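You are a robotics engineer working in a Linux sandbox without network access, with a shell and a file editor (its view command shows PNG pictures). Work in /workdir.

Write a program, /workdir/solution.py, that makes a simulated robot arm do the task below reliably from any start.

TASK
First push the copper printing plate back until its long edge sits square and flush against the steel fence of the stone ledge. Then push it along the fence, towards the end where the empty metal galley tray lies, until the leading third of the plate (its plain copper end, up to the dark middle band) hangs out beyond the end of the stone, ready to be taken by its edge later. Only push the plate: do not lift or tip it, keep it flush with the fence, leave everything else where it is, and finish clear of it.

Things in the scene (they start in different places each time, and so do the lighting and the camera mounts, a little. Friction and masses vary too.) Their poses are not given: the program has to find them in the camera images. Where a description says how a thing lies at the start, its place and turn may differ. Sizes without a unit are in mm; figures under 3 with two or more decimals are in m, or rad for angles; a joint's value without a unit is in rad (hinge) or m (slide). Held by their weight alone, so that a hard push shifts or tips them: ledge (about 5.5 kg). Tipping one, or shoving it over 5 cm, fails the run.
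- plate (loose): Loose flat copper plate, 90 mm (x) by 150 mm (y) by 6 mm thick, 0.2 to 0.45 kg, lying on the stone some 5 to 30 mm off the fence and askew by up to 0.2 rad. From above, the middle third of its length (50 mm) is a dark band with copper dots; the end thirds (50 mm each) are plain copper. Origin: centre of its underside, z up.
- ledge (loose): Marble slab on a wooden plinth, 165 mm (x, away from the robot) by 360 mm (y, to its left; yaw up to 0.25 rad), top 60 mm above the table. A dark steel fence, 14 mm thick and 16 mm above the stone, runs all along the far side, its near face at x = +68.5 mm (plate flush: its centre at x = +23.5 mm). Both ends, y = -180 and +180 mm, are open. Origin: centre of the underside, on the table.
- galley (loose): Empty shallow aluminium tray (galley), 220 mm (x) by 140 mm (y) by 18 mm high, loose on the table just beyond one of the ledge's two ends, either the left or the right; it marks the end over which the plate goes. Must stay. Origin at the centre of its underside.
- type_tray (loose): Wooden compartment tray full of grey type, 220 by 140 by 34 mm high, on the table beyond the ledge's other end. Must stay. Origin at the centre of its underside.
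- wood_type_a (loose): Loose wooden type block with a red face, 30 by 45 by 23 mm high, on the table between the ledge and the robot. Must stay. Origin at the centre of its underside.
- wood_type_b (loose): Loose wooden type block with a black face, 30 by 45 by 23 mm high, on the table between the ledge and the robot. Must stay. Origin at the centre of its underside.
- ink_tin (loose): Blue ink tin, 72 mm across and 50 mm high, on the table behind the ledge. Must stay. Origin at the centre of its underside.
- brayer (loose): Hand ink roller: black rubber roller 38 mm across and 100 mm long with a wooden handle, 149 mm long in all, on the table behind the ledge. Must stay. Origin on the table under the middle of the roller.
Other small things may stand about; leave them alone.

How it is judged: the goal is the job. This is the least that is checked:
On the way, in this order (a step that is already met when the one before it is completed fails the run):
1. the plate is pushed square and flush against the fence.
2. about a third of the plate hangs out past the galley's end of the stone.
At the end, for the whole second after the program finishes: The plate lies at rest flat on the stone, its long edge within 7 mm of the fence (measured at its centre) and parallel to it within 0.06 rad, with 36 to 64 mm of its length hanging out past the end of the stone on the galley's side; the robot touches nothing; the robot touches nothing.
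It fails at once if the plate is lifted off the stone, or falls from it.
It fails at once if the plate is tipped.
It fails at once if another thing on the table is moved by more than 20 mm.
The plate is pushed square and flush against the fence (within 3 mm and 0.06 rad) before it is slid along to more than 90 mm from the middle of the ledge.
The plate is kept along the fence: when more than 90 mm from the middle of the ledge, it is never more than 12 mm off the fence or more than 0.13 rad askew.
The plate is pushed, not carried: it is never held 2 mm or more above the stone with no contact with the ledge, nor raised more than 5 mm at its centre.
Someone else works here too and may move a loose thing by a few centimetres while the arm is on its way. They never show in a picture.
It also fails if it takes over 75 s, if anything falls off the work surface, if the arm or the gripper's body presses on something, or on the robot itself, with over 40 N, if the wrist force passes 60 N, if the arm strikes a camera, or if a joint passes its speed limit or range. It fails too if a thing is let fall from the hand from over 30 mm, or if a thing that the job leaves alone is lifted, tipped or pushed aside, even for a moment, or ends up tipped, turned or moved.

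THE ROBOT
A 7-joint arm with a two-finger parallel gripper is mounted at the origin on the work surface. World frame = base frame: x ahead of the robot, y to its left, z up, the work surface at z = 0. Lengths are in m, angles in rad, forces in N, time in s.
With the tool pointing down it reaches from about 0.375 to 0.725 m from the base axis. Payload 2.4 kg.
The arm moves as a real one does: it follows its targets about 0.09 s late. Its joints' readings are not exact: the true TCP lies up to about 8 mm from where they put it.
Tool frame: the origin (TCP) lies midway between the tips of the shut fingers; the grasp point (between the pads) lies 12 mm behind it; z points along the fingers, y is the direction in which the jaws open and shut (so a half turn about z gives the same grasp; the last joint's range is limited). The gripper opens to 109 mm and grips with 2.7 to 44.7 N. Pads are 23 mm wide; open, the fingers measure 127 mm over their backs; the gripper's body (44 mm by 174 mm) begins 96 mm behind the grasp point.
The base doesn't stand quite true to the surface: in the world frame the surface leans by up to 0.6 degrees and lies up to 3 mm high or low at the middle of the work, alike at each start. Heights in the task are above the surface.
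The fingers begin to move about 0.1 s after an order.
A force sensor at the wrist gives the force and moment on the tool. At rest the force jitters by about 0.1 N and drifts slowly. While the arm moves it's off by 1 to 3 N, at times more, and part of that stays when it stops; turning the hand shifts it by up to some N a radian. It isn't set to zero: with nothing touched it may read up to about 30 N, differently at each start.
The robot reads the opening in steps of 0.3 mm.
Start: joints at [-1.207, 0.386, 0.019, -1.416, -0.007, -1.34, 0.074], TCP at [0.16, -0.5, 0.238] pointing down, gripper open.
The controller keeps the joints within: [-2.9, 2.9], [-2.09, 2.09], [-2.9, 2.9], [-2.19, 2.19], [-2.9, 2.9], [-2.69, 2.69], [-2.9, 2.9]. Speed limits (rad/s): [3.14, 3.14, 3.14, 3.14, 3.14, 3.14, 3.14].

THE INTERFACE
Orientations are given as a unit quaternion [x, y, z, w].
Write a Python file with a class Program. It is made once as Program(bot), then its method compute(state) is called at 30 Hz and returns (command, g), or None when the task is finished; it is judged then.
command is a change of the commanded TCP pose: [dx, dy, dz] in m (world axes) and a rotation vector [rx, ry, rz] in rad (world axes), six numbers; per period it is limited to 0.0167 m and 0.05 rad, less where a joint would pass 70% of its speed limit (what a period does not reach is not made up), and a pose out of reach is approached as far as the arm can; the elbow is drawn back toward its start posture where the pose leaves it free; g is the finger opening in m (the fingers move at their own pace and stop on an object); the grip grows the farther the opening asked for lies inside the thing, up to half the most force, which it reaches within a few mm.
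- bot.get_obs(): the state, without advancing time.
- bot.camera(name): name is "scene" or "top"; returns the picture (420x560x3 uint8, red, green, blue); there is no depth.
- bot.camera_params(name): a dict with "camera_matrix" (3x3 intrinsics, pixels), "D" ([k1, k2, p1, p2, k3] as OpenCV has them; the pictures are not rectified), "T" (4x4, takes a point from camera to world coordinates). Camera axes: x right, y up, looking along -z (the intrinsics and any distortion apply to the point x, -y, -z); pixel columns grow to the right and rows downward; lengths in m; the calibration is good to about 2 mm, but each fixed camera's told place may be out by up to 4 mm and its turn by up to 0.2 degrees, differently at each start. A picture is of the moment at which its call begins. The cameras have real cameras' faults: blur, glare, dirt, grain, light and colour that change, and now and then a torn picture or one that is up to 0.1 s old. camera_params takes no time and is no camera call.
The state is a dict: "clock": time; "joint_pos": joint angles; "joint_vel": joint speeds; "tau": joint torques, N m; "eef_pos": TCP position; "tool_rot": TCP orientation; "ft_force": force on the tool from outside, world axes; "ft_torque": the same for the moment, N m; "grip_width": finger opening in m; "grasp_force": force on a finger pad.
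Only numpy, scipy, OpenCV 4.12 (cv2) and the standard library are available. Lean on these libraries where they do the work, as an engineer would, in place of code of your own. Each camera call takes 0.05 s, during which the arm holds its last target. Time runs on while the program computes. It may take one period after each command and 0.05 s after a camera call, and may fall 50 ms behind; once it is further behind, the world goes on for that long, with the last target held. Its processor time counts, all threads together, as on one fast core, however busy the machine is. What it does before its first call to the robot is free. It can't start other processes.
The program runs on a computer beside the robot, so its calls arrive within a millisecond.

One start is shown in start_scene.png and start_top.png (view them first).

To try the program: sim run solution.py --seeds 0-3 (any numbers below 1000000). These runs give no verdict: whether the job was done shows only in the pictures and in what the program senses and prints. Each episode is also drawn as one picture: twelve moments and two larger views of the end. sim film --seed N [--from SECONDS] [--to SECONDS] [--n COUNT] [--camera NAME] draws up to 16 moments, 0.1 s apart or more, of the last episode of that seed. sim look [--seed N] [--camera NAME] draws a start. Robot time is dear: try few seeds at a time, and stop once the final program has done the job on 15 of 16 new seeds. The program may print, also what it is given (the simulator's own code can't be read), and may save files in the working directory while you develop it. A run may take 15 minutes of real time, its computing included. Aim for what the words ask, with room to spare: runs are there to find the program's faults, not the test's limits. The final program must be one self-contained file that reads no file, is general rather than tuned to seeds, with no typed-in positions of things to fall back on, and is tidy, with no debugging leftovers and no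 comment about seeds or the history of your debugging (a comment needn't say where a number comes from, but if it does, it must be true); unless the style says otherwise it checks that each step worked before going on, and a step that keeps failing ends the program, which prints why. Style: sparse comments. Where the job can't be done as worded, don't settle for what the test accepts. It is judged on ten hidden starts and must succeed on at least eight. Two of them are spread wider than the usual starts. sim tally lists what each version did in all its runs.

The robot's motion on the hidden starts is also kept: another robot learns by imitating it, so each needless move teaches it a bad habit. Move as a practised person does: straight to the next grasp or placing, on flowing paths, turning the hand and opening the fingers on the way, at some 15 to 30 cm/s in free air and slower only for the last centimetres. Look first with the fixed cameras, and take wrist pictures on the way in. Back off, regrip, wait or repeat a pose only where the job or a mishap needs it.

View /workdir/start_scene.png

View /workdir/start_top.png

```bash
cd /workdir; ls -la; sim --help; sim run --help; sim look --help; sim film --help; nproc; python3 -c "import matplotlib; print('mpl')"
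```

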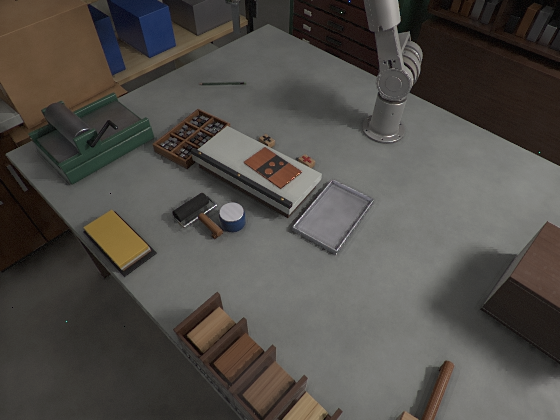

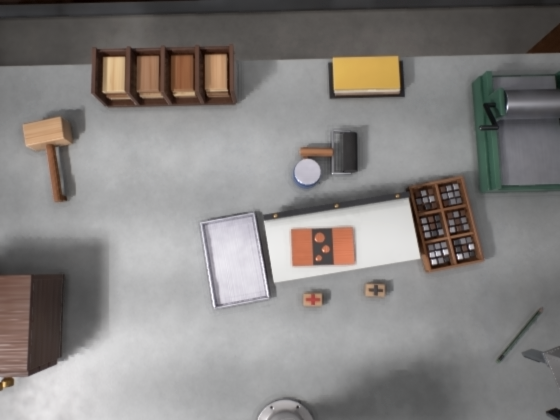

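```text
total 540
drwxr-xr-x  3 agent agent   4096 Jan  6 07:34 .
drwxr-xr-x 23 root  root    4096 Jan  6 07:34 ..
drwxr-xr-x  2 agent agent   4096 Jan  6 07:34 pics
-rw-r--r--  1 agent agent 313478 Jan  1  1970 start_scene.png
-rw-r--r--  1 agent agent 224343 Jan  1  1970 start_top.png
usage: sim [-h] {run,look,film,tally} ...

positional arguments:
  {run,look,film,tally}

options:
  -h, --help            show this help message and exit
usage: sim run [-h] [--seeds SEEDS] [--film] program

positional arguments:
  program

options:
  -h, --help     show this help message and exit
  --seeds SEEDS
  --film
usage: sim look [-h] [--seed SEED] [--camera CAMERA]

options:
  -h, --help       show this help message and exit
  --seed SEED
  --camera CAMERA
usage: sim film [-h] [--seed SEED] [--from START] [--to STOP] [--n N]
                [--camera CAMERA]

options:
  -h, --help       show this help message and exit
  --seed SEED
  --from START
  --to STOP
  --n N
  --camera CAMERA
4
Traceback (most recent call last):
  File "<string>", line 1, in <module>
    import matplotlib; print('mpl')
    ^^^^^^^^^^^^^^^^^
ModuleNotFoundError: No module named 'matplotlib'
```

```bash
cd /workdir; mkdir -p data; cat > probe.py <<'E'
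import numpy as np, pickle, os, time
class Program:
    def __init__(s, bot):
        s.bot=bot
    def compute(s, st):
        d={'st':st}
        for n in ('top','scene'):
            d[n+'_p']=s.bot.camera_params(n)
            d[n]=[s.bot.camera(n) for _ in range(4)]
        k=len(os.listdir('/workdir/data'))
        pickle.dump(d,open('/workdir/data/p%02d_%d.pkl'%(k,int(time.time()*1000)%100000),'wb'))
        np.set_printoptions(precision=4,suppress=True)
        print(k,st,d['top_p'],d['scene_p'])
        return None
E
sim run probe.py --seeds 0-1; ls data pics
```

```text
seed 0: ran (1.7 s)
  peaks (forces smoothed over 0.04 s; joint_speed as a share of its limit): {'wrist_N': 0.07, 'joint_speed': 0.0}
  printed:
    1 {'clock': 0.0, 'joint_pos': array([-1.2047,  0.3883,  0.0219, -1.4193, -0.0055, -1.3378,  0.0751]), 'joint_vel': array([-0.0019, -0.0015, -0.0016,  0.0006,  0.0011,  0.002 ,  0.0004]), 'tau': array([ -0.1385, -19.3802,  -1.0946,   8.4606,  -0.3867,  -0.0173,
             0.015 ]), 'eef_pos': array([ 0.1624, -0.4988,  0.236 ]), 'tool_rot': array([ 0.8085, -0.5884, -0.0008, -0.0022]), 'ft_force': array([ 2.6807,  5.0021, -8.3689]), 'ft_torque': array([ 0.1669, -0.0124,  0.0449]), 'grasp_force': 0.0, 'grip_width': 0.10881} {'camera_matrix': array([[467.8012,   0.    , 279.5   ],
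           [  0.    , 467.8012, 209.5   ],
           [  0.    ,   0.    ,   1.    ]]), 'D': array([0., 0., 0., 0., 0.]), 'T': array([[-0.0059,  0.986 , -0.1668,  0.3598],
           [-1.    , -0.0052,  0.0047,  0.0022],
           [ 0.0038,  0.1668,  0.986 ,  1.1912],
           [ 0.    ,  0.    ,  0.    ,  1.    ]])} {'camera_matrix': array([[405.6325,   0.    , 279.5   ],
           [  0.    , 405.6325, 209.5   ],
           [  0.    ,   0.    ,   1.    ]]), 'D': array([-0.,  0.,  0.,  0.,  0.]), 'T': array([[-0.7299, -0.54  ,  0.419 ,  1.0054],
           [ 0.6835, -0.5789,  0.4447,  0.5103],
           [ 0.0024,  0.611 ,  0.7916,  0.9425],
           [ 0.    ,  0.    ,  0.    ,  1.    ]])}
seed 1: ran (1.7 s)
  peaks (forces smoothed over 0.04 s; joint_speed as a share of its limit): {'wrist_N': 0.07, 'joint_speed': 0.0}
  printed:
    0 {'clock': 0.0, 'joint_pos': array([-1.2047,  0.3883,  0.0219, -1.4193, -0.0055, -1.3378,  0.0751]), 'joint_vel': array([-0.0016, -0.0009,  0.0018,  0.0022,  0.0014,  0.0007,  0.0009]), 'tau': array([ -0.1373, -19.3718,  -1.0906,   8.4705,  -0.3793,  -0.0141,
             0.0149]), 'eef_pos': array([ 0.1624, -0.4988,  0.236 ]), 'tool_rot': array([ 0.8085, -0.5884, -0.0008, -0.0022]), 'ft_force': array([ 0.7034, -4.8758, -2.1609]), 'ft_torque': array([ 0.0134, -0.0078,  0.0113]), 'grasp_force': 0.0, 'grip_width': 0.10881} {'camera_matrix': array([[467.8012,   0.    , 279.5   ],
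           [  0.    , 467.8012, 209.5   ],
           [  0.    ,   0.    ,   1.    ]]), 'D': array([0., 0., 0., 0., 0.]), 'T': array([[-0.02  ,  0.9843, -0.1751,  0.3447],
           [-0.9998, -0.0198,  0.0024,  0.012 ],
           [-0.0011,  0.1751,  0.9845,  1.2138],
           [ 0.    ,  0.    ,  0.    ,  1.    ]])} {'camera_matrix': array([[405.6325,   0.    , 279.5   ],
           [  0.    , 405.6325, 209.5   ],
           [  0.    ,   0.    ,   1.    ]]), 'D': array([-0.,  0.,  0.,  0.,  0.]), 'T': array([[-0.7053, -0.5598,  0.435 ,  1.0075],
           [ 0.7089, -0.5578,  0.4316,  0.4882],
           [ 0.0011,  0.6128,  0.7903,  0.9061],
           [ 0.    ,  0.    ,  0.    ,  1.    ]])}
2 run
data:
p00_95114.pkl
p01_95254.pkl

pics:
```

```bash
cd /workdir; sim run probe.py --seeds 2-17 | grep -v '^ ' ; ls data pics; cat > mont.py <<'E'
import pickle,glob,cv2,numpy as np
fs=sorted(glob.glob('data/p*.pkl'))
D=[pickle.load(open(f,'rb')) for f in fs]
for n in('top','scene'):
  for h in range(2):
    ims=[d[n][0][...,::-1] for d in D[9*h:9*h+9]]
    cv2.imwrite(f'm_{n}{h}.png',np.vstack([np.hstack(ims[i*3:i*3+3]) for i in range(3)]))
E
python3 mont.py
```

View /workdir/m_top0.png

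View /workdir/m_top1.png

View /workdir/m_scene0.png

```text
seed 2: ran (1.7 s)
seed 3: ran (1.7 s)
seed 4: ran (1.7 s)
seed 5: ran (1.7 s)
seed 6: ran (1.7 s)
seed 7: ran (1.7 s)
seed 8: ran (1.7 s)
seed 9: ran (1.7 s)
seed 10: ran (1.7 s)
seed 11: ran (1.7 s)
seed 12: ran (1.7 s)
seed 13: ran (1.7 s)
seed 14: ran (1.7 s)
seed 15: ran (1.7 s)
seed 16: ran (1.7 s)
seed 17: ran (1.7 s)
16 run
data:
p00_95114.pkl
p01_95254.pkl
p02_10022.pkl
p03_10251.pkl
p04_10711.pkl
p05_12854.pkl
p06_17216.pkl
p07_17686.pkl
p08_17809.pkl
p09_20160.pkl
p10_24683.pkl
p11_25392.pkl
p12_25548.pkl
p13_28188.pkl
p14_32177.pkl
p15_32568.pkl
p16_32579.pkl
p17_35280.pkl

pics:
```

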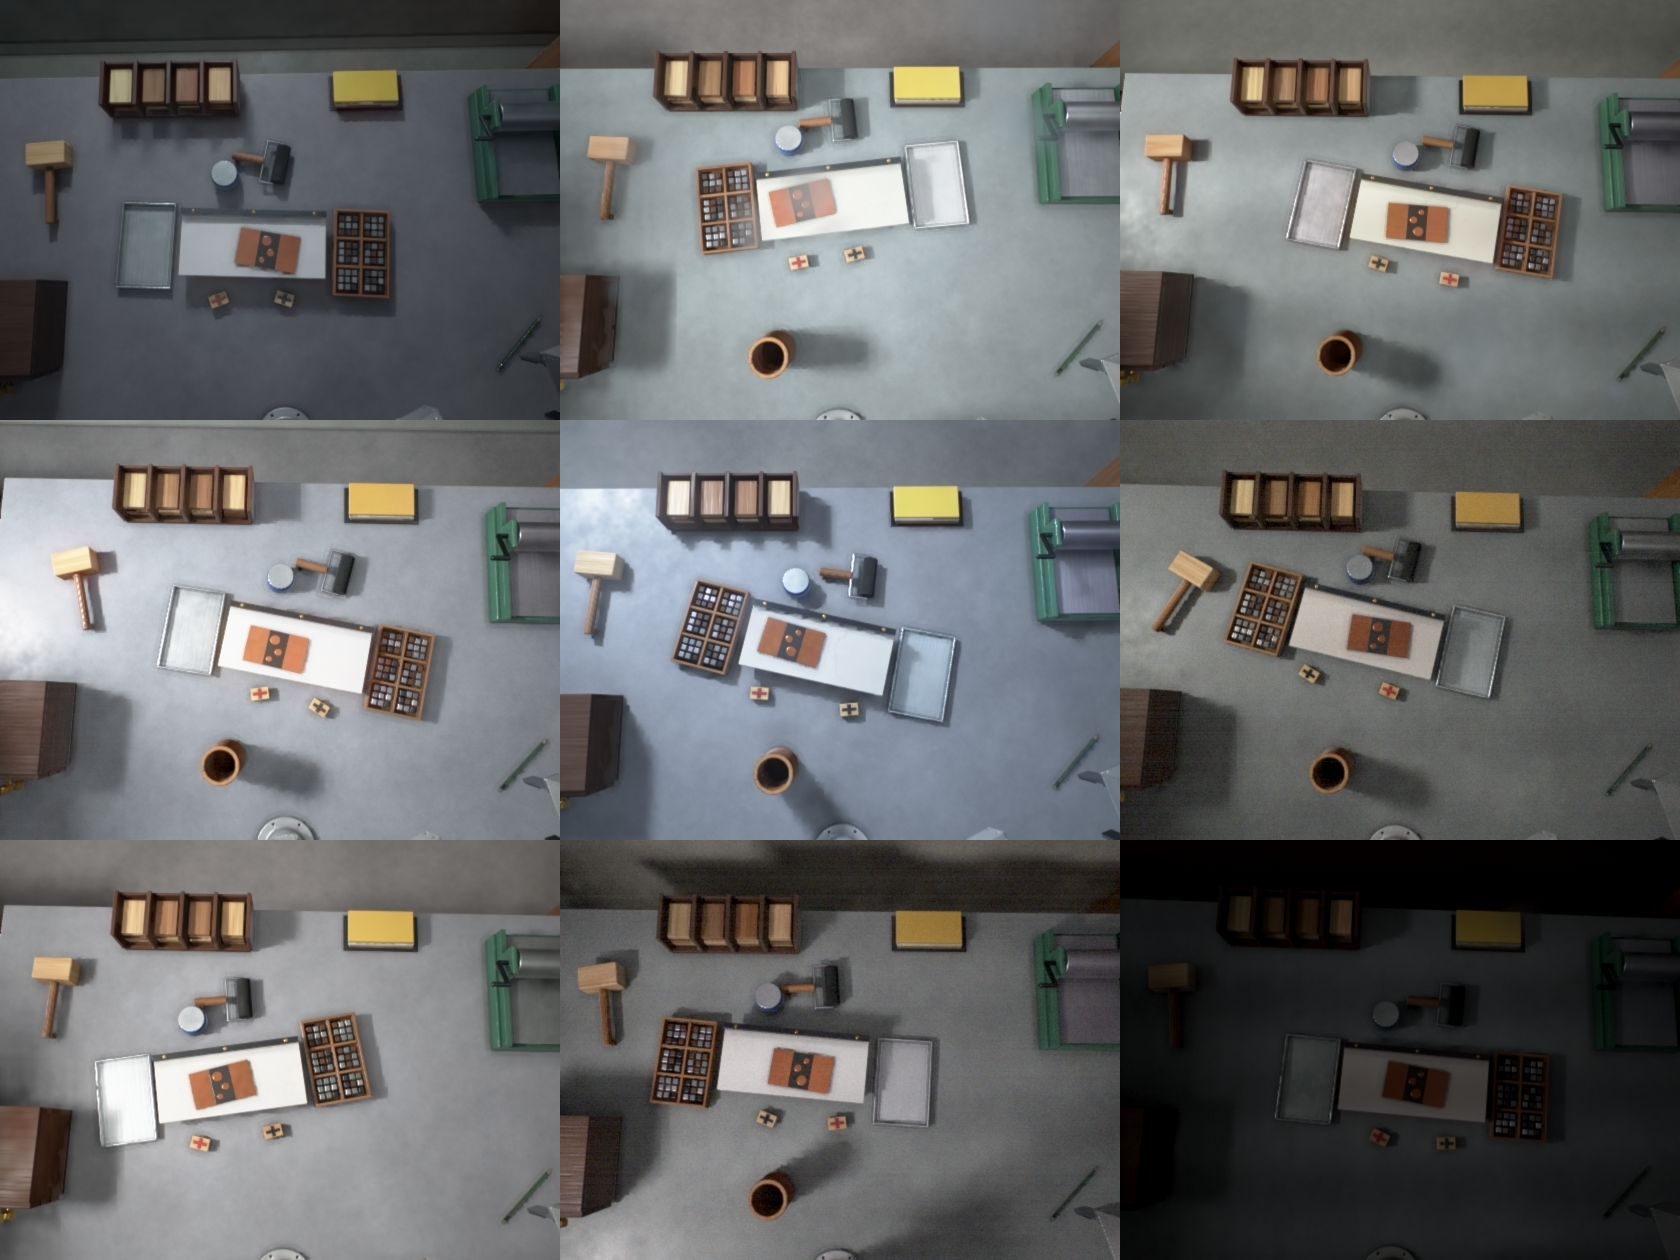

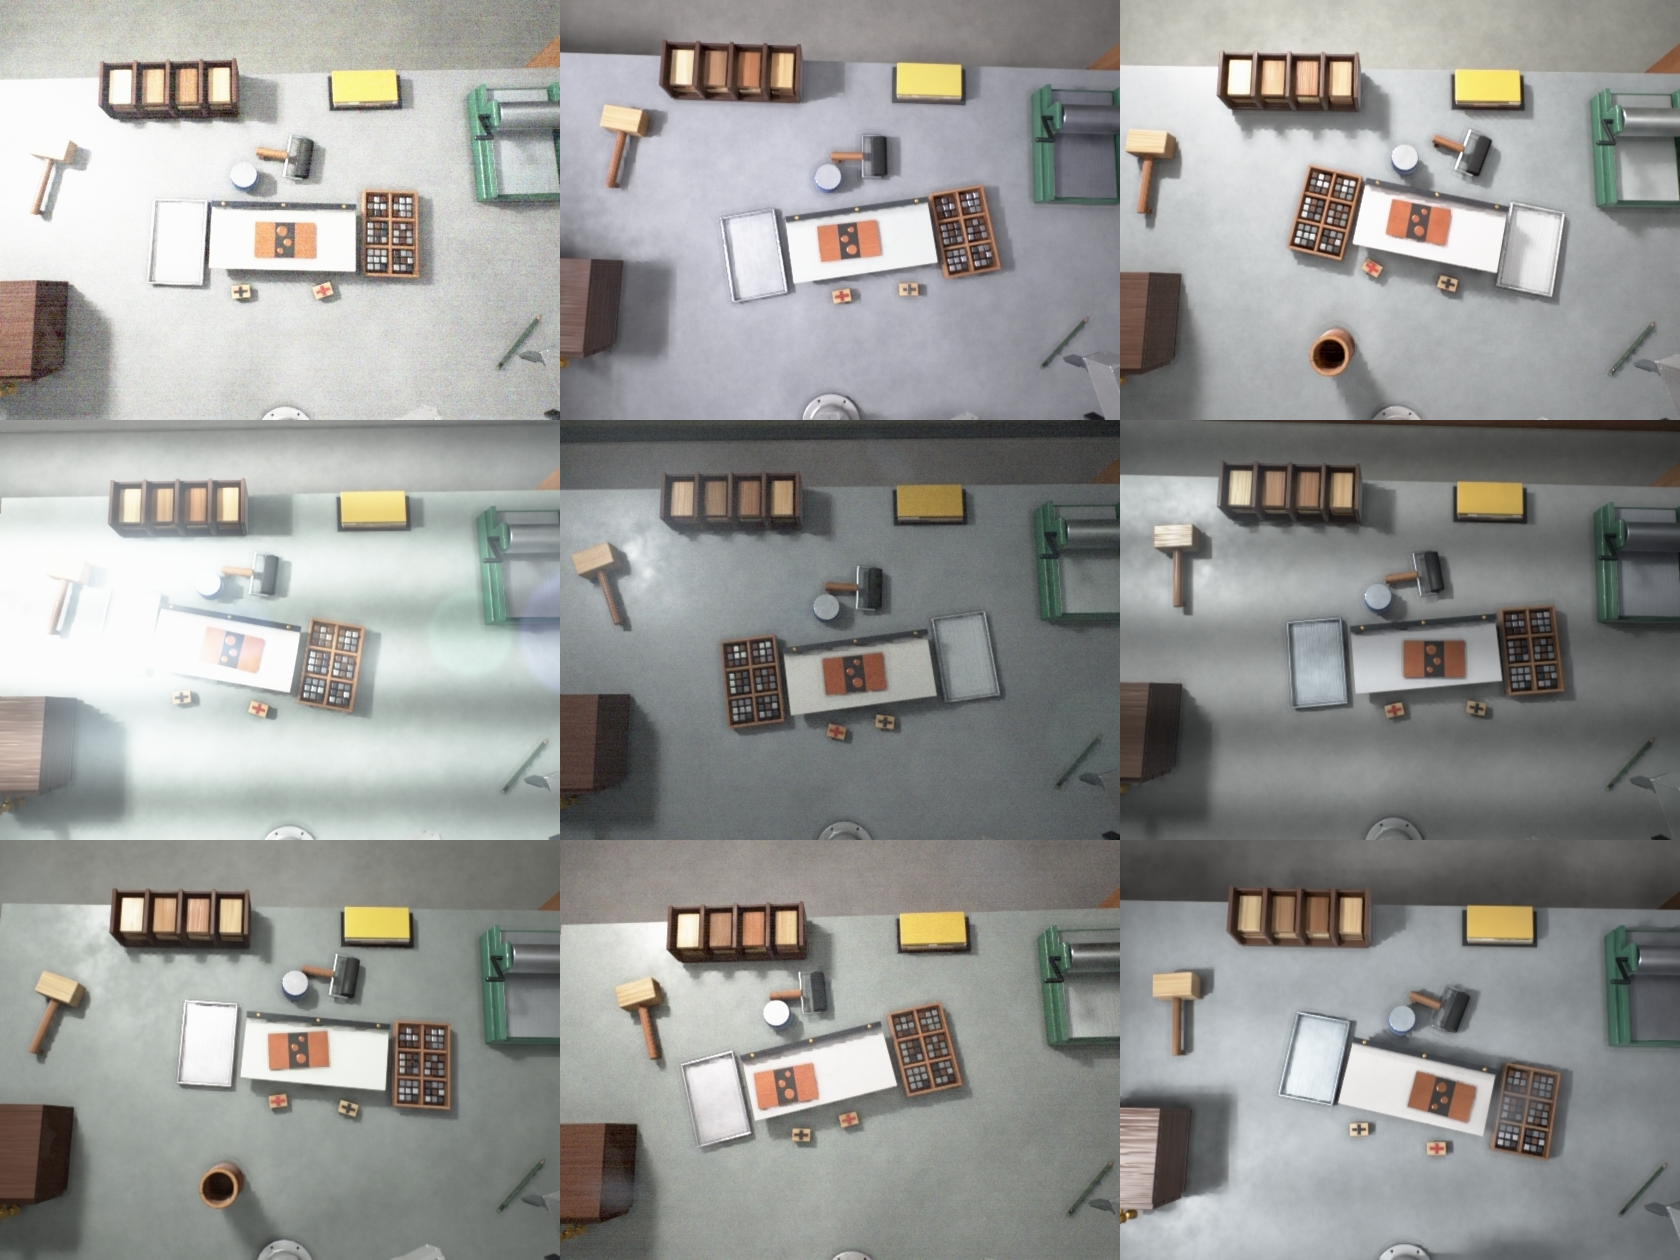

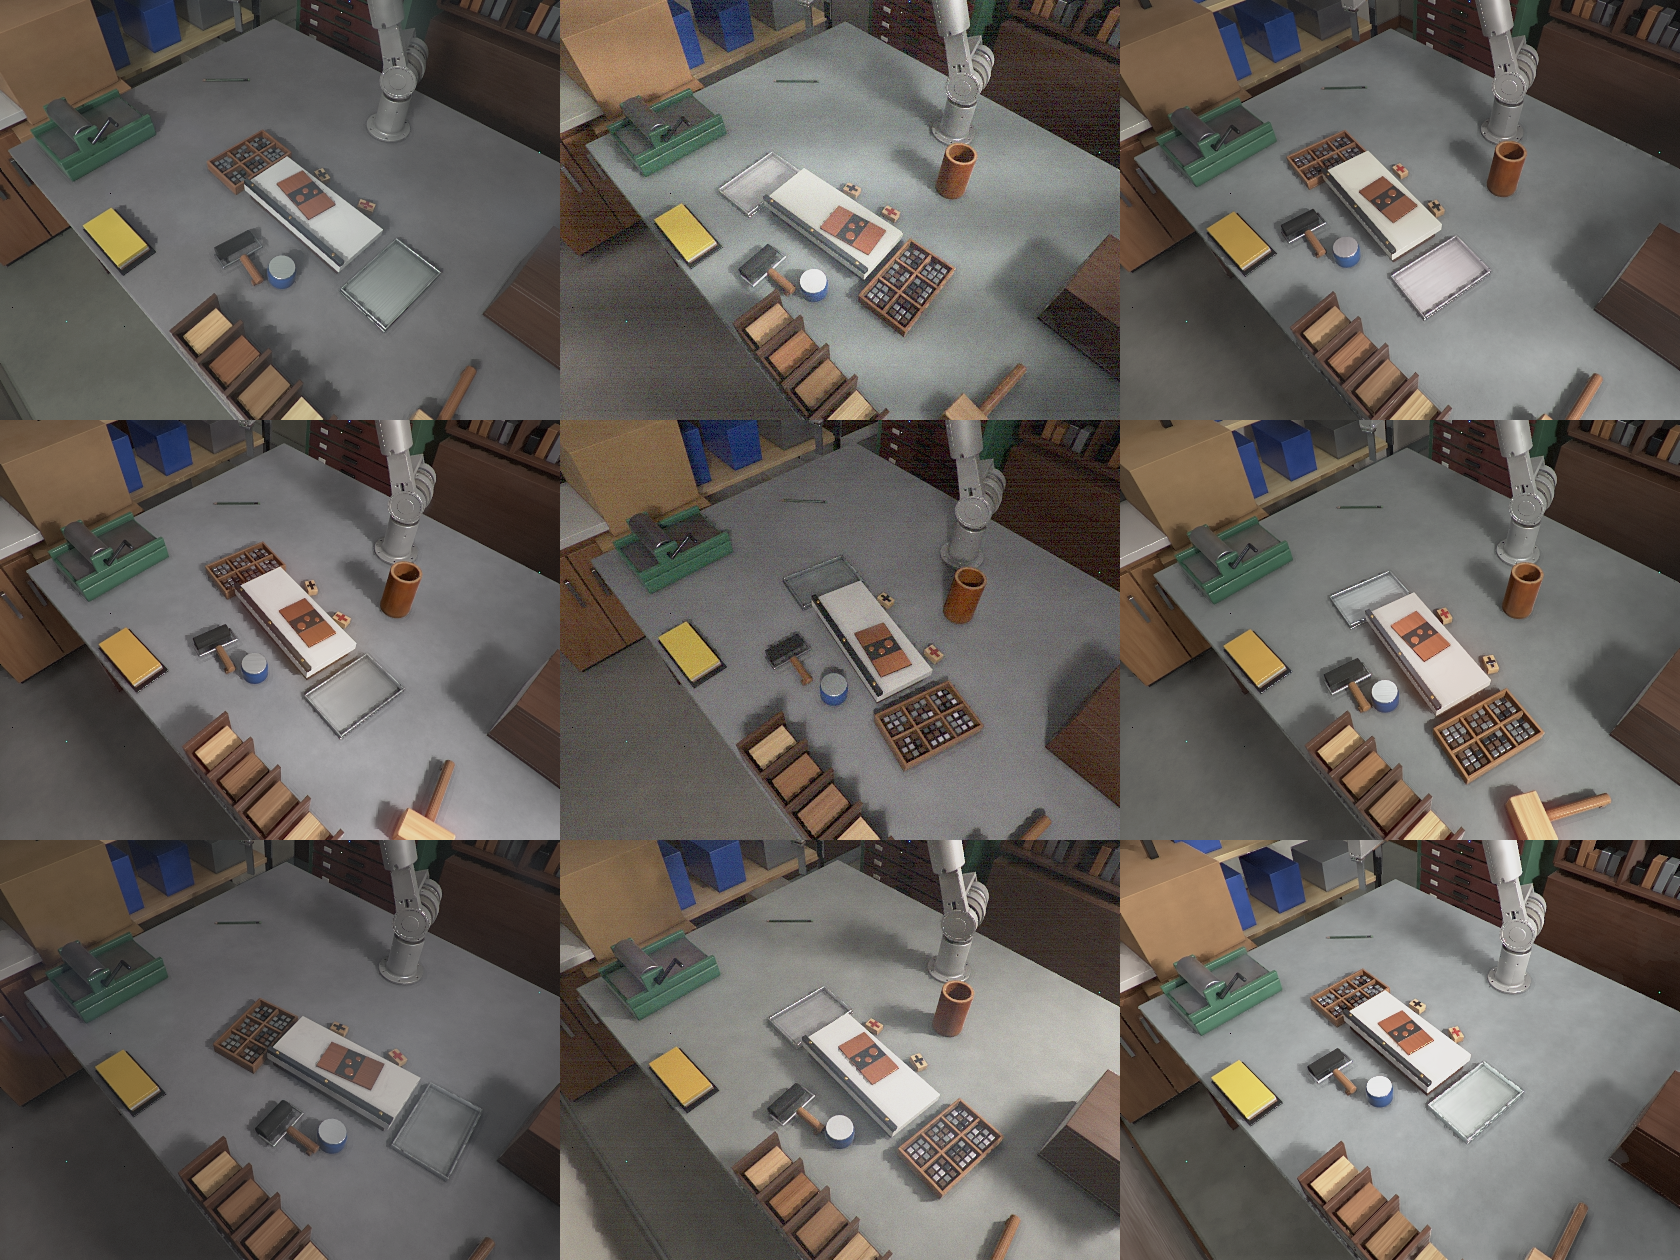

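```bash
cd /workdir; cat > rect.py <<'E'
import pickle,glob,cv2,numpy as np
fs=sorted(glob.glob('data/p*.pkl'))
D=[pickle.load(open(f,'rb')) for f in fs]
def proj(p,P):
    T=np.linalg.inv(p['T']); c=(P@T[:3,:3].T+T[:3,3])*[1,-1,-1]
    K=p['camera_matrix']
    return np.stack([c[...,0]/c[...,2]*K[0,0]+K[0,2],c[...,1]/c[...,2]*K[1,1]+K[1,2]],-1)
if __name__=='__main__':
  r=0.001
  X,Y=np.meshgrid(np.arange(0.72,0.36,-r),np.arange(0.3,-0.3,-r),indexing='ij')
  rows=[]
  for i in (0,1,8,12):
    d=D[i];row=[]
    for n in('top','scene'):
        uv=proj(d[n+'_p'],np.stack([X,Y,0*X+0.06],-1)).astype('f4')
        row.append(cv2.remap(d[n][0][...,::-1],uv[...,0],uv[...,1],cv2.INTER_CUBIC))
    rows.append(np.hstack(row))
  cv2.imwrite('r.png',np.vstack(rows))
  for d in D: print(d['top_p']['D'],d['scene_p']['D'],d['top_p']['camera_matrix'][0,0],[int(i.mean()) for i in d['top']],[int(i.mean()) for i in d['scene']])
E
python3 rect.py
```

View /workdir/r.png

```text
[0. 0. 0. 0. 0.] [-0.  0.  0.  0.  0.] 467.80125 [70, 70, 70, 70] [90, 89, 89, 89]
[0. 0. 0. 0. 0.] [-0.  0.  0.  0.  0.] 467.80125 [142, 142, 142, 142] [106, 107, 105, 115]
[0. 0. 0. 0. 0.] [-0.  0.  0.  0.  0.] 467.80125 [114, 113, 114, 113] [95, 101, 96, 102]
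[0. 0. 0. 0. 0.] [-0.  0.  0.  0.  0.] 467.80125 [144, 144, 144, 144] [97, 106, 104, 97]
[0. 0. 0. 0. 0.] [-0.  0.  0.  0.  0.] 467.80125 [134, 134, 134, 134] [89, 89, 89, 89]
[0. 0. 0. 0. 0.] [-0.  0.  0.  0.  0.] 467.80125 [87, 87, 87, 86] [98, 98, 93, 99]
[0. 0. 0. 0. 0.] [-0.  0.  0.  0.  0.] 467.80125 [134, 134, 134, 134] [77, 77, 77, 79]
[0. 0. 0. 0. 0.] [-0.  0.  0.  0.  0.] 467.80125 [88, 88, 87, 88] [108, 108, 109, 108]
[0. 0. 0. 0. 0.] [-0.  0.  0.  0.  0.] 467.80125 [20, 20, 20, 20] [114, 118, 116, 107]
[0. 0. 0. 0. 0.] [-0.  0.  0.  0.  0.] 467.80125 [195, 195, 195, 195] [110, 110, 110, 110]
[0. 0. 0. 0. 0.] [-0.  0.  0.  0.  0.] 467.80125 [155, 155, 155, 155] [86, 84, 86, 88]
[0. 0. 0. 0. 0.] [-0.  0.  0.  0.  0.] 467.80125 [165, 165, 165, 165] [123, 116, 116, 116]
[0. 0. 0. 0. 0.] [-0.  0.  0.  0.  0.] 467.80125 [195, 198, 194, 196] [82, 81, 80, 81]
[0. 0. 0. 0. 0.] [-0.  0.  0.  0.  0.] 467.80125 [107, 107, 107, 107] [109, 109, 109, 109]
[0. 0. 0. 0. 0.] [-0.  0.  0.  0.  0.] 467.80125 [110, 110, 110, 110] [98, 98, 99, 93]
[0. 0. 0. 0. 0.] [-0.  0.  0.  0.  0.] 467.80125 [137, 137, 137, 137] [79, 78, 75, 76]
[0. 0. 0. 0. 0.] [-0.  0.  0.  0.  0.] 467.80125 [143, 144, 143, 144] [82, 82, 82, 82]
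[0. 0. 0. 0. 0.] [-0.  0.  0.  0.  0.] 467.80125 [137, 136, 137, 137] [111, 111, 111, 115]
```

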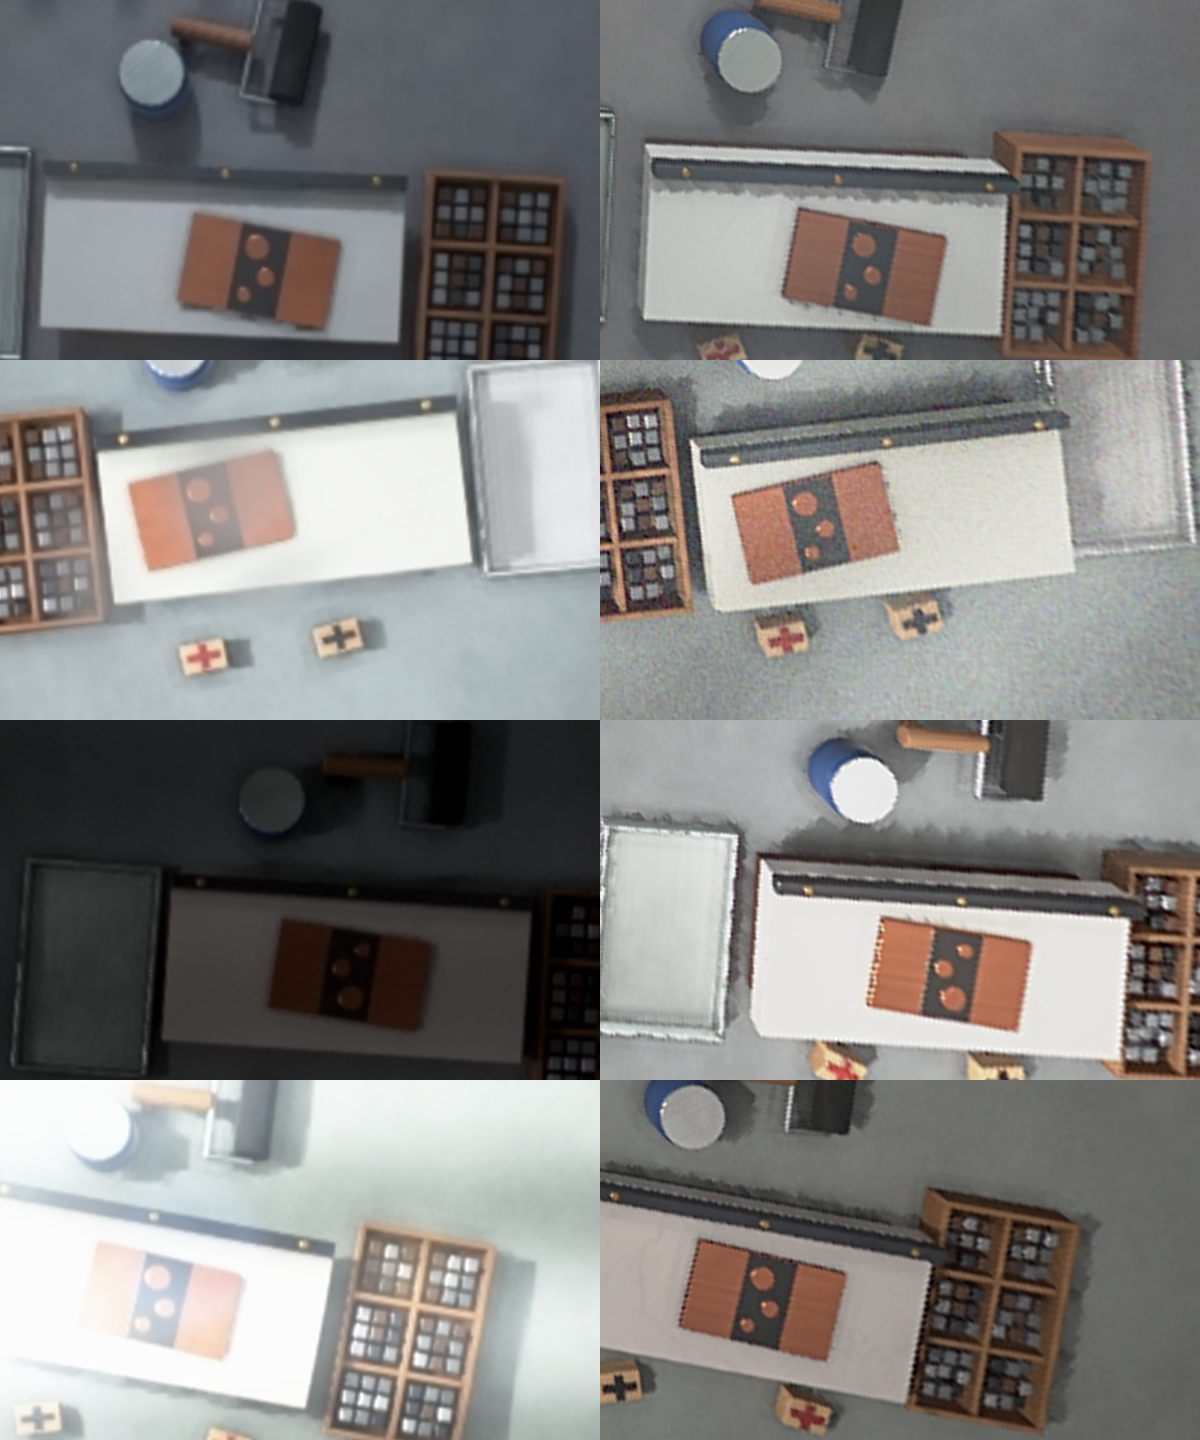

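```bash
cd /workdir; cat > vis.py <<'E'
import cv2
import numpy as np
from numpy.lib.stride_tricks import sliding_window_view
from scipy.spatial.transform import Rotation

cv2.setNumThreads(1)

STONE_Z, STONE_HX, STONE_HY = 0.060, 0.0825, 0.180
FENCE_X, FENCE_Z = 0.0685, 0.076
PLATE_HX, PLATE_HY, PLATE_Z, BAND_HY = 0.045, 0.075, 0.066, 0.025
FLUSH_X = FENCE_X - PLATE_HX

CAMERAS = ("top", "scene")
LIGHT, COPPER = 0, 1
CELL = 0.003


def rot(a):
    c, s = np.cos(a), np.sin(a)
    return np.array([[c, -s], [s, c]])


def to_world(frame, xy):
    return np.asarray(xy) @ rot(frame[2]).T + frame[:2]


def to_local(frame, xy):
    return (np.asarray(xy) - frame[:2]) @ rot(frame[2])


def compose(frame, pose):
    return np.r_[to_world(frame, pose[:2]), frame[2] + pose[2]]


def relative(frame, pose):
    return np.r_[to_local(frame, pose[:2]), pose[2] - frame[2]]


class Outline:
    """Edge samples of a thing in its own frame.

    An edge is (from, to, direction in which the channel rises, channel, outward
    normal, height when that normal faces the camera, height when it does not).
    """

    def __init__(self, edges, spacing):
        rows = []
        for a, b, rise, channel, out, z_facing, z_away in edges:
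            n = max(2, round(np.hypot(*np.subtract(b, a)) / spacing))
            for t in (np.arange(n) + 0.5) / n:
                rows.append([*(a + t * np.subtract(b, a)), *rise, channel, *out, z_facing, z_away])
        rows = np.array(rows)
        self.xy, self.rise, self.channel = rows[:, :2], rows[:, 2:4], rows[:, 4].astype(int)
        self.out, self.z_facing, self.z_away = rows[:, 5:7], rows[:, 7], rows[:, 8]
        self.spacing = spacing

    def heights(self, pose, eye):
        facing = ((to_local(pose, eye[:2]) - self.xy) * self.out).sum(1) > 0
        return np.where(facing, self.z_facing, self.z_away)


def plate_outline():
    edges = []
    for s in (-1, 1):
        x, y = PLATE_HX - 0.003, PLATE_HY - 0.003
        edges.append(((-x, s * PLATE_HY), (x, s * PLATE_HY), (0, -s), COPPER, (0, s), STONE_Z, PLATE_Z))
        edges.append(((-x, s * BAND_HY), (x, s * BAND_HY), (0, s), COPPER, (0, s), PLATE_Z, PLATE_Z))
        for t in (-1, 1):
            edges.append(((s * PLATE_HX, t * (BAND_HY + 0.003)), (s * PLATE_HX, t * y),
                          (-s, 0), COPPER, (s, 0), STONE_Z, PLATE_Z))
    return Outline(edges, 0.009)


def ledge_outline():
    y = STONE_HY - 0.004
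    edges = [((FENCE_X, -y), (FENCE_X, y), (-1, 0), LIGHT, (-1, 0), STONE_Z, FENCE_Z),
             ((-STONE_HX, -y), (-STONE_HX, y), (1, 0), LIGHT, (-1, 0), STONE_Z, STONE_Z)]
    for s in (-1, 1):
        edges.append(((0.004 - STONE_HX, s * STONE_HY), (FENCE_X - 0.012, s * STONE_HY),
                      (0, -s), LIGHT, (0, s), STONE_Z, STONE_Z))
    return Outline(edges, 0.014)


PLATE, LEDGE = plate_outline(), ledge_outline()


class View:
    """One picture, sampled in world coordinates."""

    def __init__(self, image, params):
        self.K, self.D = np.array(params["camera_matrix"]), np.array(params["D"])
        T = np.array(params["T"])
        self.eye, self.R = T[:3, 3], T[:3, :3] * [1, -1, -1]
        rgb = image.astype(np.float32)
        grey = cv2.cvtColor(rgb, cv2.COLOR_RGB2GRAY)
        level = float(grey[::4, ::4].mean())
        red = (rgb[..., 0] - 0.5 * (rgb[..., 1] + rgb[..., 2])) / (level + 5)
        self.channels = cv2.merge([np.log(grey + 0.3 * level + 1), red])

    def sample(self, xy, z):
        c = (np.dstack([xy, np.broadcast_to(z, xy.shape[:2])]) - self.eye) @ self.R
        x, y = c[..., 0] / c[..., 2], c[..., 1] / c[..., 2]
        k1, k2, p1, p2, k3 = self.D
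        r2 = x * x + y * y
        radial = 1 + r2 * (k1 + r2 * (k2 + r2 * k3))
        u = self.K[0, 0] * (x * radial + 2 * p1 * x * y + p2 * (r2 + 2 * x * x)) + self.K[0, 2]
        v = self.K[1, 1] * (y * radial + 2 * p2 * x * y + p1 * (r2 + 2 * y * y)) + self.K[1, 2]
        return cv2.remap(self.channels, u.astype(np.float32), v.astype(np.float32),
                         cv2.INTER_LINEAR, borderMode=cv2.BORDER_REPLICATE)

    def votes(self, outline, guess, reach, turns):
        """Edge agreement for every turn and every shift (in cells) from the guess."""
        z = outline.heights(guess, self.eye)
        parallax = np.outer((STONE_Z - z) / (self.eye[2] - z), self.eye[:2] - guess[:2])
        cells = np.array([np.rint((outline.xy @ rot(guess[2] + t).T + parallax) / CELL) for t in turns], int)
        margin = np.abs(cells).max((0, 1))
        half = margin + reach
        grid = np.mgrid[-half[0]:half[0] + 1, -half[1]:half[1] + 1].transpose(1, 2, 0) * CELL + guess[:2]
        flat = cv2.GaussianBlur(self.sample(grid, STONE_Z)[..., outline.channel[0]], (0, 0), 1.0)
        gx, gy = cv2.Sobel(flat, -1, 0, 1, scale=0.125), cv2.Sobel(flat, -1, 1, 0, scale=0.125)
        size = cv2.magnitude(gx, gy)
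        norm = size + 0.3 * cv2.dilate(size, np.ones((7, 7))) + 0.012
        windows = sliding_window_view(np.stack([gx / norm, gy / norm]), 2 * reach + 1, (1, 2))
        scores = []
        for t, cell in zip(turns, cells + margin):
            rise = (outline.rise @ rot(guess[2] + t).T).T.astype(np.float32)
            scores.append(np.tensordot(rise, windows[:, cell[:, 0], cell[:, 1]], 2))
        return np.array(scores) / len(z)

    def refine(self, outline, pose):
        """Fit the pose to the nearest edges; returns it and which samples found their edge."""
        pose, n = pose.copy(), len(outline.xy)
        along = outline.rise @ rot(np.pi / 2)
        J = np.c_[outline.rise, np.cross(outline.xy, outline.rise)]
        z = outline.heights(pose, self.eye)
        for span in (8, 5, 4):
            steps = np.arange(-span - 2, span + 3) * 0.001
            strip = np.linspace(-0.4, 0.4, 5) * outline.spacing
            points = (outline.xy[:, None, None] + outline.rise[:, None, None] * steps[:, None, None]
                      + along[:, None, None] * strip[:, None])
            values = self.sample(to_world(pose, points.reshape(n, -1, 2)), z[:, None])
            profile = values[np.arange(n), :, outline.channel].reshape(n, len(steps), -1).mean(2)
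            slope = profile[:, 4:] + profile[:, 3:-1] - profile[:, 1:-3] - profile[:, :-4]
            peak = slope.argmax(1)
            k = np.clip(peak, 1, 2 * span - 1)
            a, b, c = (slope[np.arange(n), k + d] for d in (-1, 0, 1))
            offset = (k - span + np.clip(0.5 * (c - a) / np.maximum(2 * b - a - c, 1e-6), -1, 1)) * 0.001
            strength = np.clip(b / max(0.6 * np.percentile(b, 85), 0.05), 0, 1) ** 2 * (peak == k)
            shift = np.zeros(3)
            for scale in (0.006, 0.003, 0.002, 0.002):
                w = strength / (1 + ((offset - J @ shift) / scale) ** 2) ** 2
                shift = np.linalg.solve(J.T * w @ J + np.diag([0.05, 0.05, 1e-4]), J.T * w @ offset)
            pose = compose(pose, shift)
        return pose, (strength > 0.1) & (np.abs(offset - J @ shift) < 0.0025)


def search(views, outline, guess, reach, turn, step):
    reach = np.rint(np.array(reach) / CELL).astype(int)
    turns = np.arange(-turn, turn + step / 2, step)
    total = 0
    for view in views:
        votes = view.votes(outline, guess, reach, turns)
        total = total + votes
    t, i, j = np.unravel_index(total.argmax(), total.shape)
    return guess + [(i - reach[0]) * CELL, (j - reach[1]) * CELL, turns[t]], total.max() / len(views)
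E
cat > tv.py <<'E'
from vis import *
from rect import D,proj
import time,warnings
warnings.simplefilter('ignore')
np.set_printoptions(precision=1,suppress=True,linewidth=200)
M=np.array([1000,1000,1000])
for i,d in enumerate(D):
    t=time.process_time()
    V=[View(d[n][0],d[n+'_p']) for n in CAMERAS]
    t1=time.process_time()
    L,sl=search(V,LEDGE,np.array([0.55,0,0]),(0.18,0.27),0.45,0.03)
    t2=time.process_time()
    P,sp=search(V,PLATE,L,(0.07,0.15),0.4,0.05)
    t3=time.process_time()
    R=[(v.refine(LEDGE,L),v.refine(PLATE,P)) for v in V]
    t4=time.process_time()
    print(i,'%.2f %.2f'%(sl,sp),R[0][0][0]*M,'dL',(R[1][0][0]-R[0][0][0])*M,'dP',(R[1][1][0]-R[0][1][0])*M,'rel',relative(R[0][0][0],R[0][1][0])*M,(relative(R[1][0][0],R[1][1][0])-relative(R[0][0][0],R[0][1][0]))*M,['%.2f'%r[k][1].mean() for r in R for k in (0,1)])
print(t1-t,t2-t1,t3-t2,t4-t3)
print(np.ptp([d['st']['joint_pos'] for d in D],axis=0)*1000)
E
OMP_NUM_THREADS=1 python3 tv.py; python3 -c "import numpy,scipy;print(numpy.__version__,scipy.__version__)"
```

```text
0 0.58 0.68 [467.3  77.4 -45.4] dL [ 7.3 -2.6  0.4] dP [ 6.2 -3.2 -3.7] rel [ -16.6  -36.8 -146.1] [-1.1 -0.6 -4. ] ['0.81', '1.00', '1.00', '0.91']
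1 0.56 0.61 [580.   16.6 113.3] dL [-10.7   4.9  -0.3] dP [-10.9  -3.1  -2.9] rel [ -2.3  73.8 118.2] [-1.1 -7.9 -2.6] ['1.00', '1.00', '0.84', '1.00']
2 0.64 0.69 [ 533.8  -51.  -166.5] dL [ 0.9 -0.   6.6] dP [0.3 0.4 4.6] rel [-16.2  21.6  92.9] [-0.5  0.5 -2. ] ['1.00', '1.00', '0.84', '1.00']
3 0.64 0.69 [ 491.8  -16.2 -171.2] dL [0.1 2.2 1.3] dP [ 0.6  2.9 -1.3] rel [-17.   47.3 -37. ] [ 0.4  0.8 -2.6] ['0.99', '1.00', '0.84', '1.00']
4 0.65 0.69 [ 499.2   56.3 -230.7] dL [ 2.5 -2.5  4.8] dP [ 0.8 -1.9  3.8] rel [ -2.3  65.  -62.8] [-1.5  0.3 -1. ] ['0.81', '1.00', '0.94', '1.00']
5 0.63 0.66 [ 551.9   79.4 -221.4] dL [-4.9  5.9 -0.5] dP [-4.9  4.7  3.5] rel [ -7.9 -31.6  87.9] [ 0.2 -1.1  4. ] ['0.99', '1.00', '0.86', '1.00']
6 0.69 0.68 [470.4 142.1 162.2] dL [-0.5  3.1 -4.1] dP [-2.9  1.7 -3.3] rel [-10.4  19.4 119.8] [-2.6 -1.   0.8] ['1.00', '1.00', '1.00', '0.82']
7 0.65 0.69 [523.7 109.2 -83.9] dL [3.5 0.9 0.3] dP [ 4.   1.4 -1.9] rel [-20.2 -20.4 -69.9] [ 0.4  0.5 -2.1] ['0.89', '1.00', '0.87', '1.00']
8 0.64 0.70 [472.8 -46.2 -67.8] dL [1.7 0.  0.6] dP [ 1.7  1.5 -4. ] rel [ -6.1  -2.3 -93.8] [-0.1  1.5 -4.6] ['0.90', '0.86', '0.84', '1.00']
9 0.63 0.66 [490.   -2.  -44.2] dL [-2.9  2.5 -2.4] dP [-5.8  2.7 -4.9] rel [-8.4 -4.9  1.7] [-2.9  0.1 -2.5] ['0.86', '1.00', '0.86', '0.93']
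10 0.64 0.68 [456.2 -61.6 167.2] dL [2.9 3.8 1.3] dP [2.  4.1 0.3] rel [  1.5  31.4 -25.6] [-0.9  0.4 -1. ] ['1.00', '1.00', '0.86', '0.98']
11 0.64 0.69 [ 510.5  -76.7 -193.7] dL [ 3.9 -1.1 -0.7] dP [ 2.2 -0.4  1.1] rel [ 2.8 31.3 16.9] [-1.8  0.4  1.8] ['0.99', '1.00', '0.86', '1.00']
12 0.58 0.61 [ 506.7  155.9 -187.8] dL [3.4 0.2 3.7] dP [ 2.7 -0.9 -0.6] rel [ -4.5 -16.5 -39.5] [-0.6 -1.3 -4.3] ['0.73', '0.96', '0.86', '1.00']
13 0.68 0.69 [439.5 -38.4 123.5] dL [-2.7 -0.6 -2.6] dP [-3.8 -1.  -4. ] rel [ -2.6  13.2 -23.6] [-1.2 -0.3 -1.4] ['0.80', '1.00', '0.99', '1.00']
14 0.62 0.66 [471.5 -66.4 110.4] dL [ 4.6  2.6 -0.2] dP [4.7 1.3 4.1] rel [-14.2 -17.4 -84.9] [-0.  -1.2  4.3] ['0.89', '1.00', '0.86', '0.84']
15 0.66 0.68 [534.5 -67.1 -75.8] dL [ 2.5  2.1 -3. ] dP [ 0.5  0.3 -8.8] rel [ -1.2  43.1 142.3] [-2.  -1.9 -5.8] ['0.89', '1.00', '1.00', '0.98']
16 0.52 0.59 [505.7  77.9 222. ] dL [ 8.3  1.6 -0.4] dP [5.  8.8 3. ] rel [-15.9  78.  -62.8] [-1.7  7.7  3.4] ['0.81', '1.00', '1.00', '1.00']
17 0.54 0.64 [ 451.3  -18.6 -205.7] dL [ 8.1 -3.9  2.8] dP [ 7.8 -3.7 -4.3] rel [-12.8 -62.7 -39. ] [-0.6  0.2 -7.1] ['1.00', '1.00', '0.86', '0.91']
0.0051083399999996 0.5969121990000001 0.024746494000000396 0.012762246999999505
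[0. 0. 0. 0. 0. 0. 0.]
2.3.5 1.16.1
```

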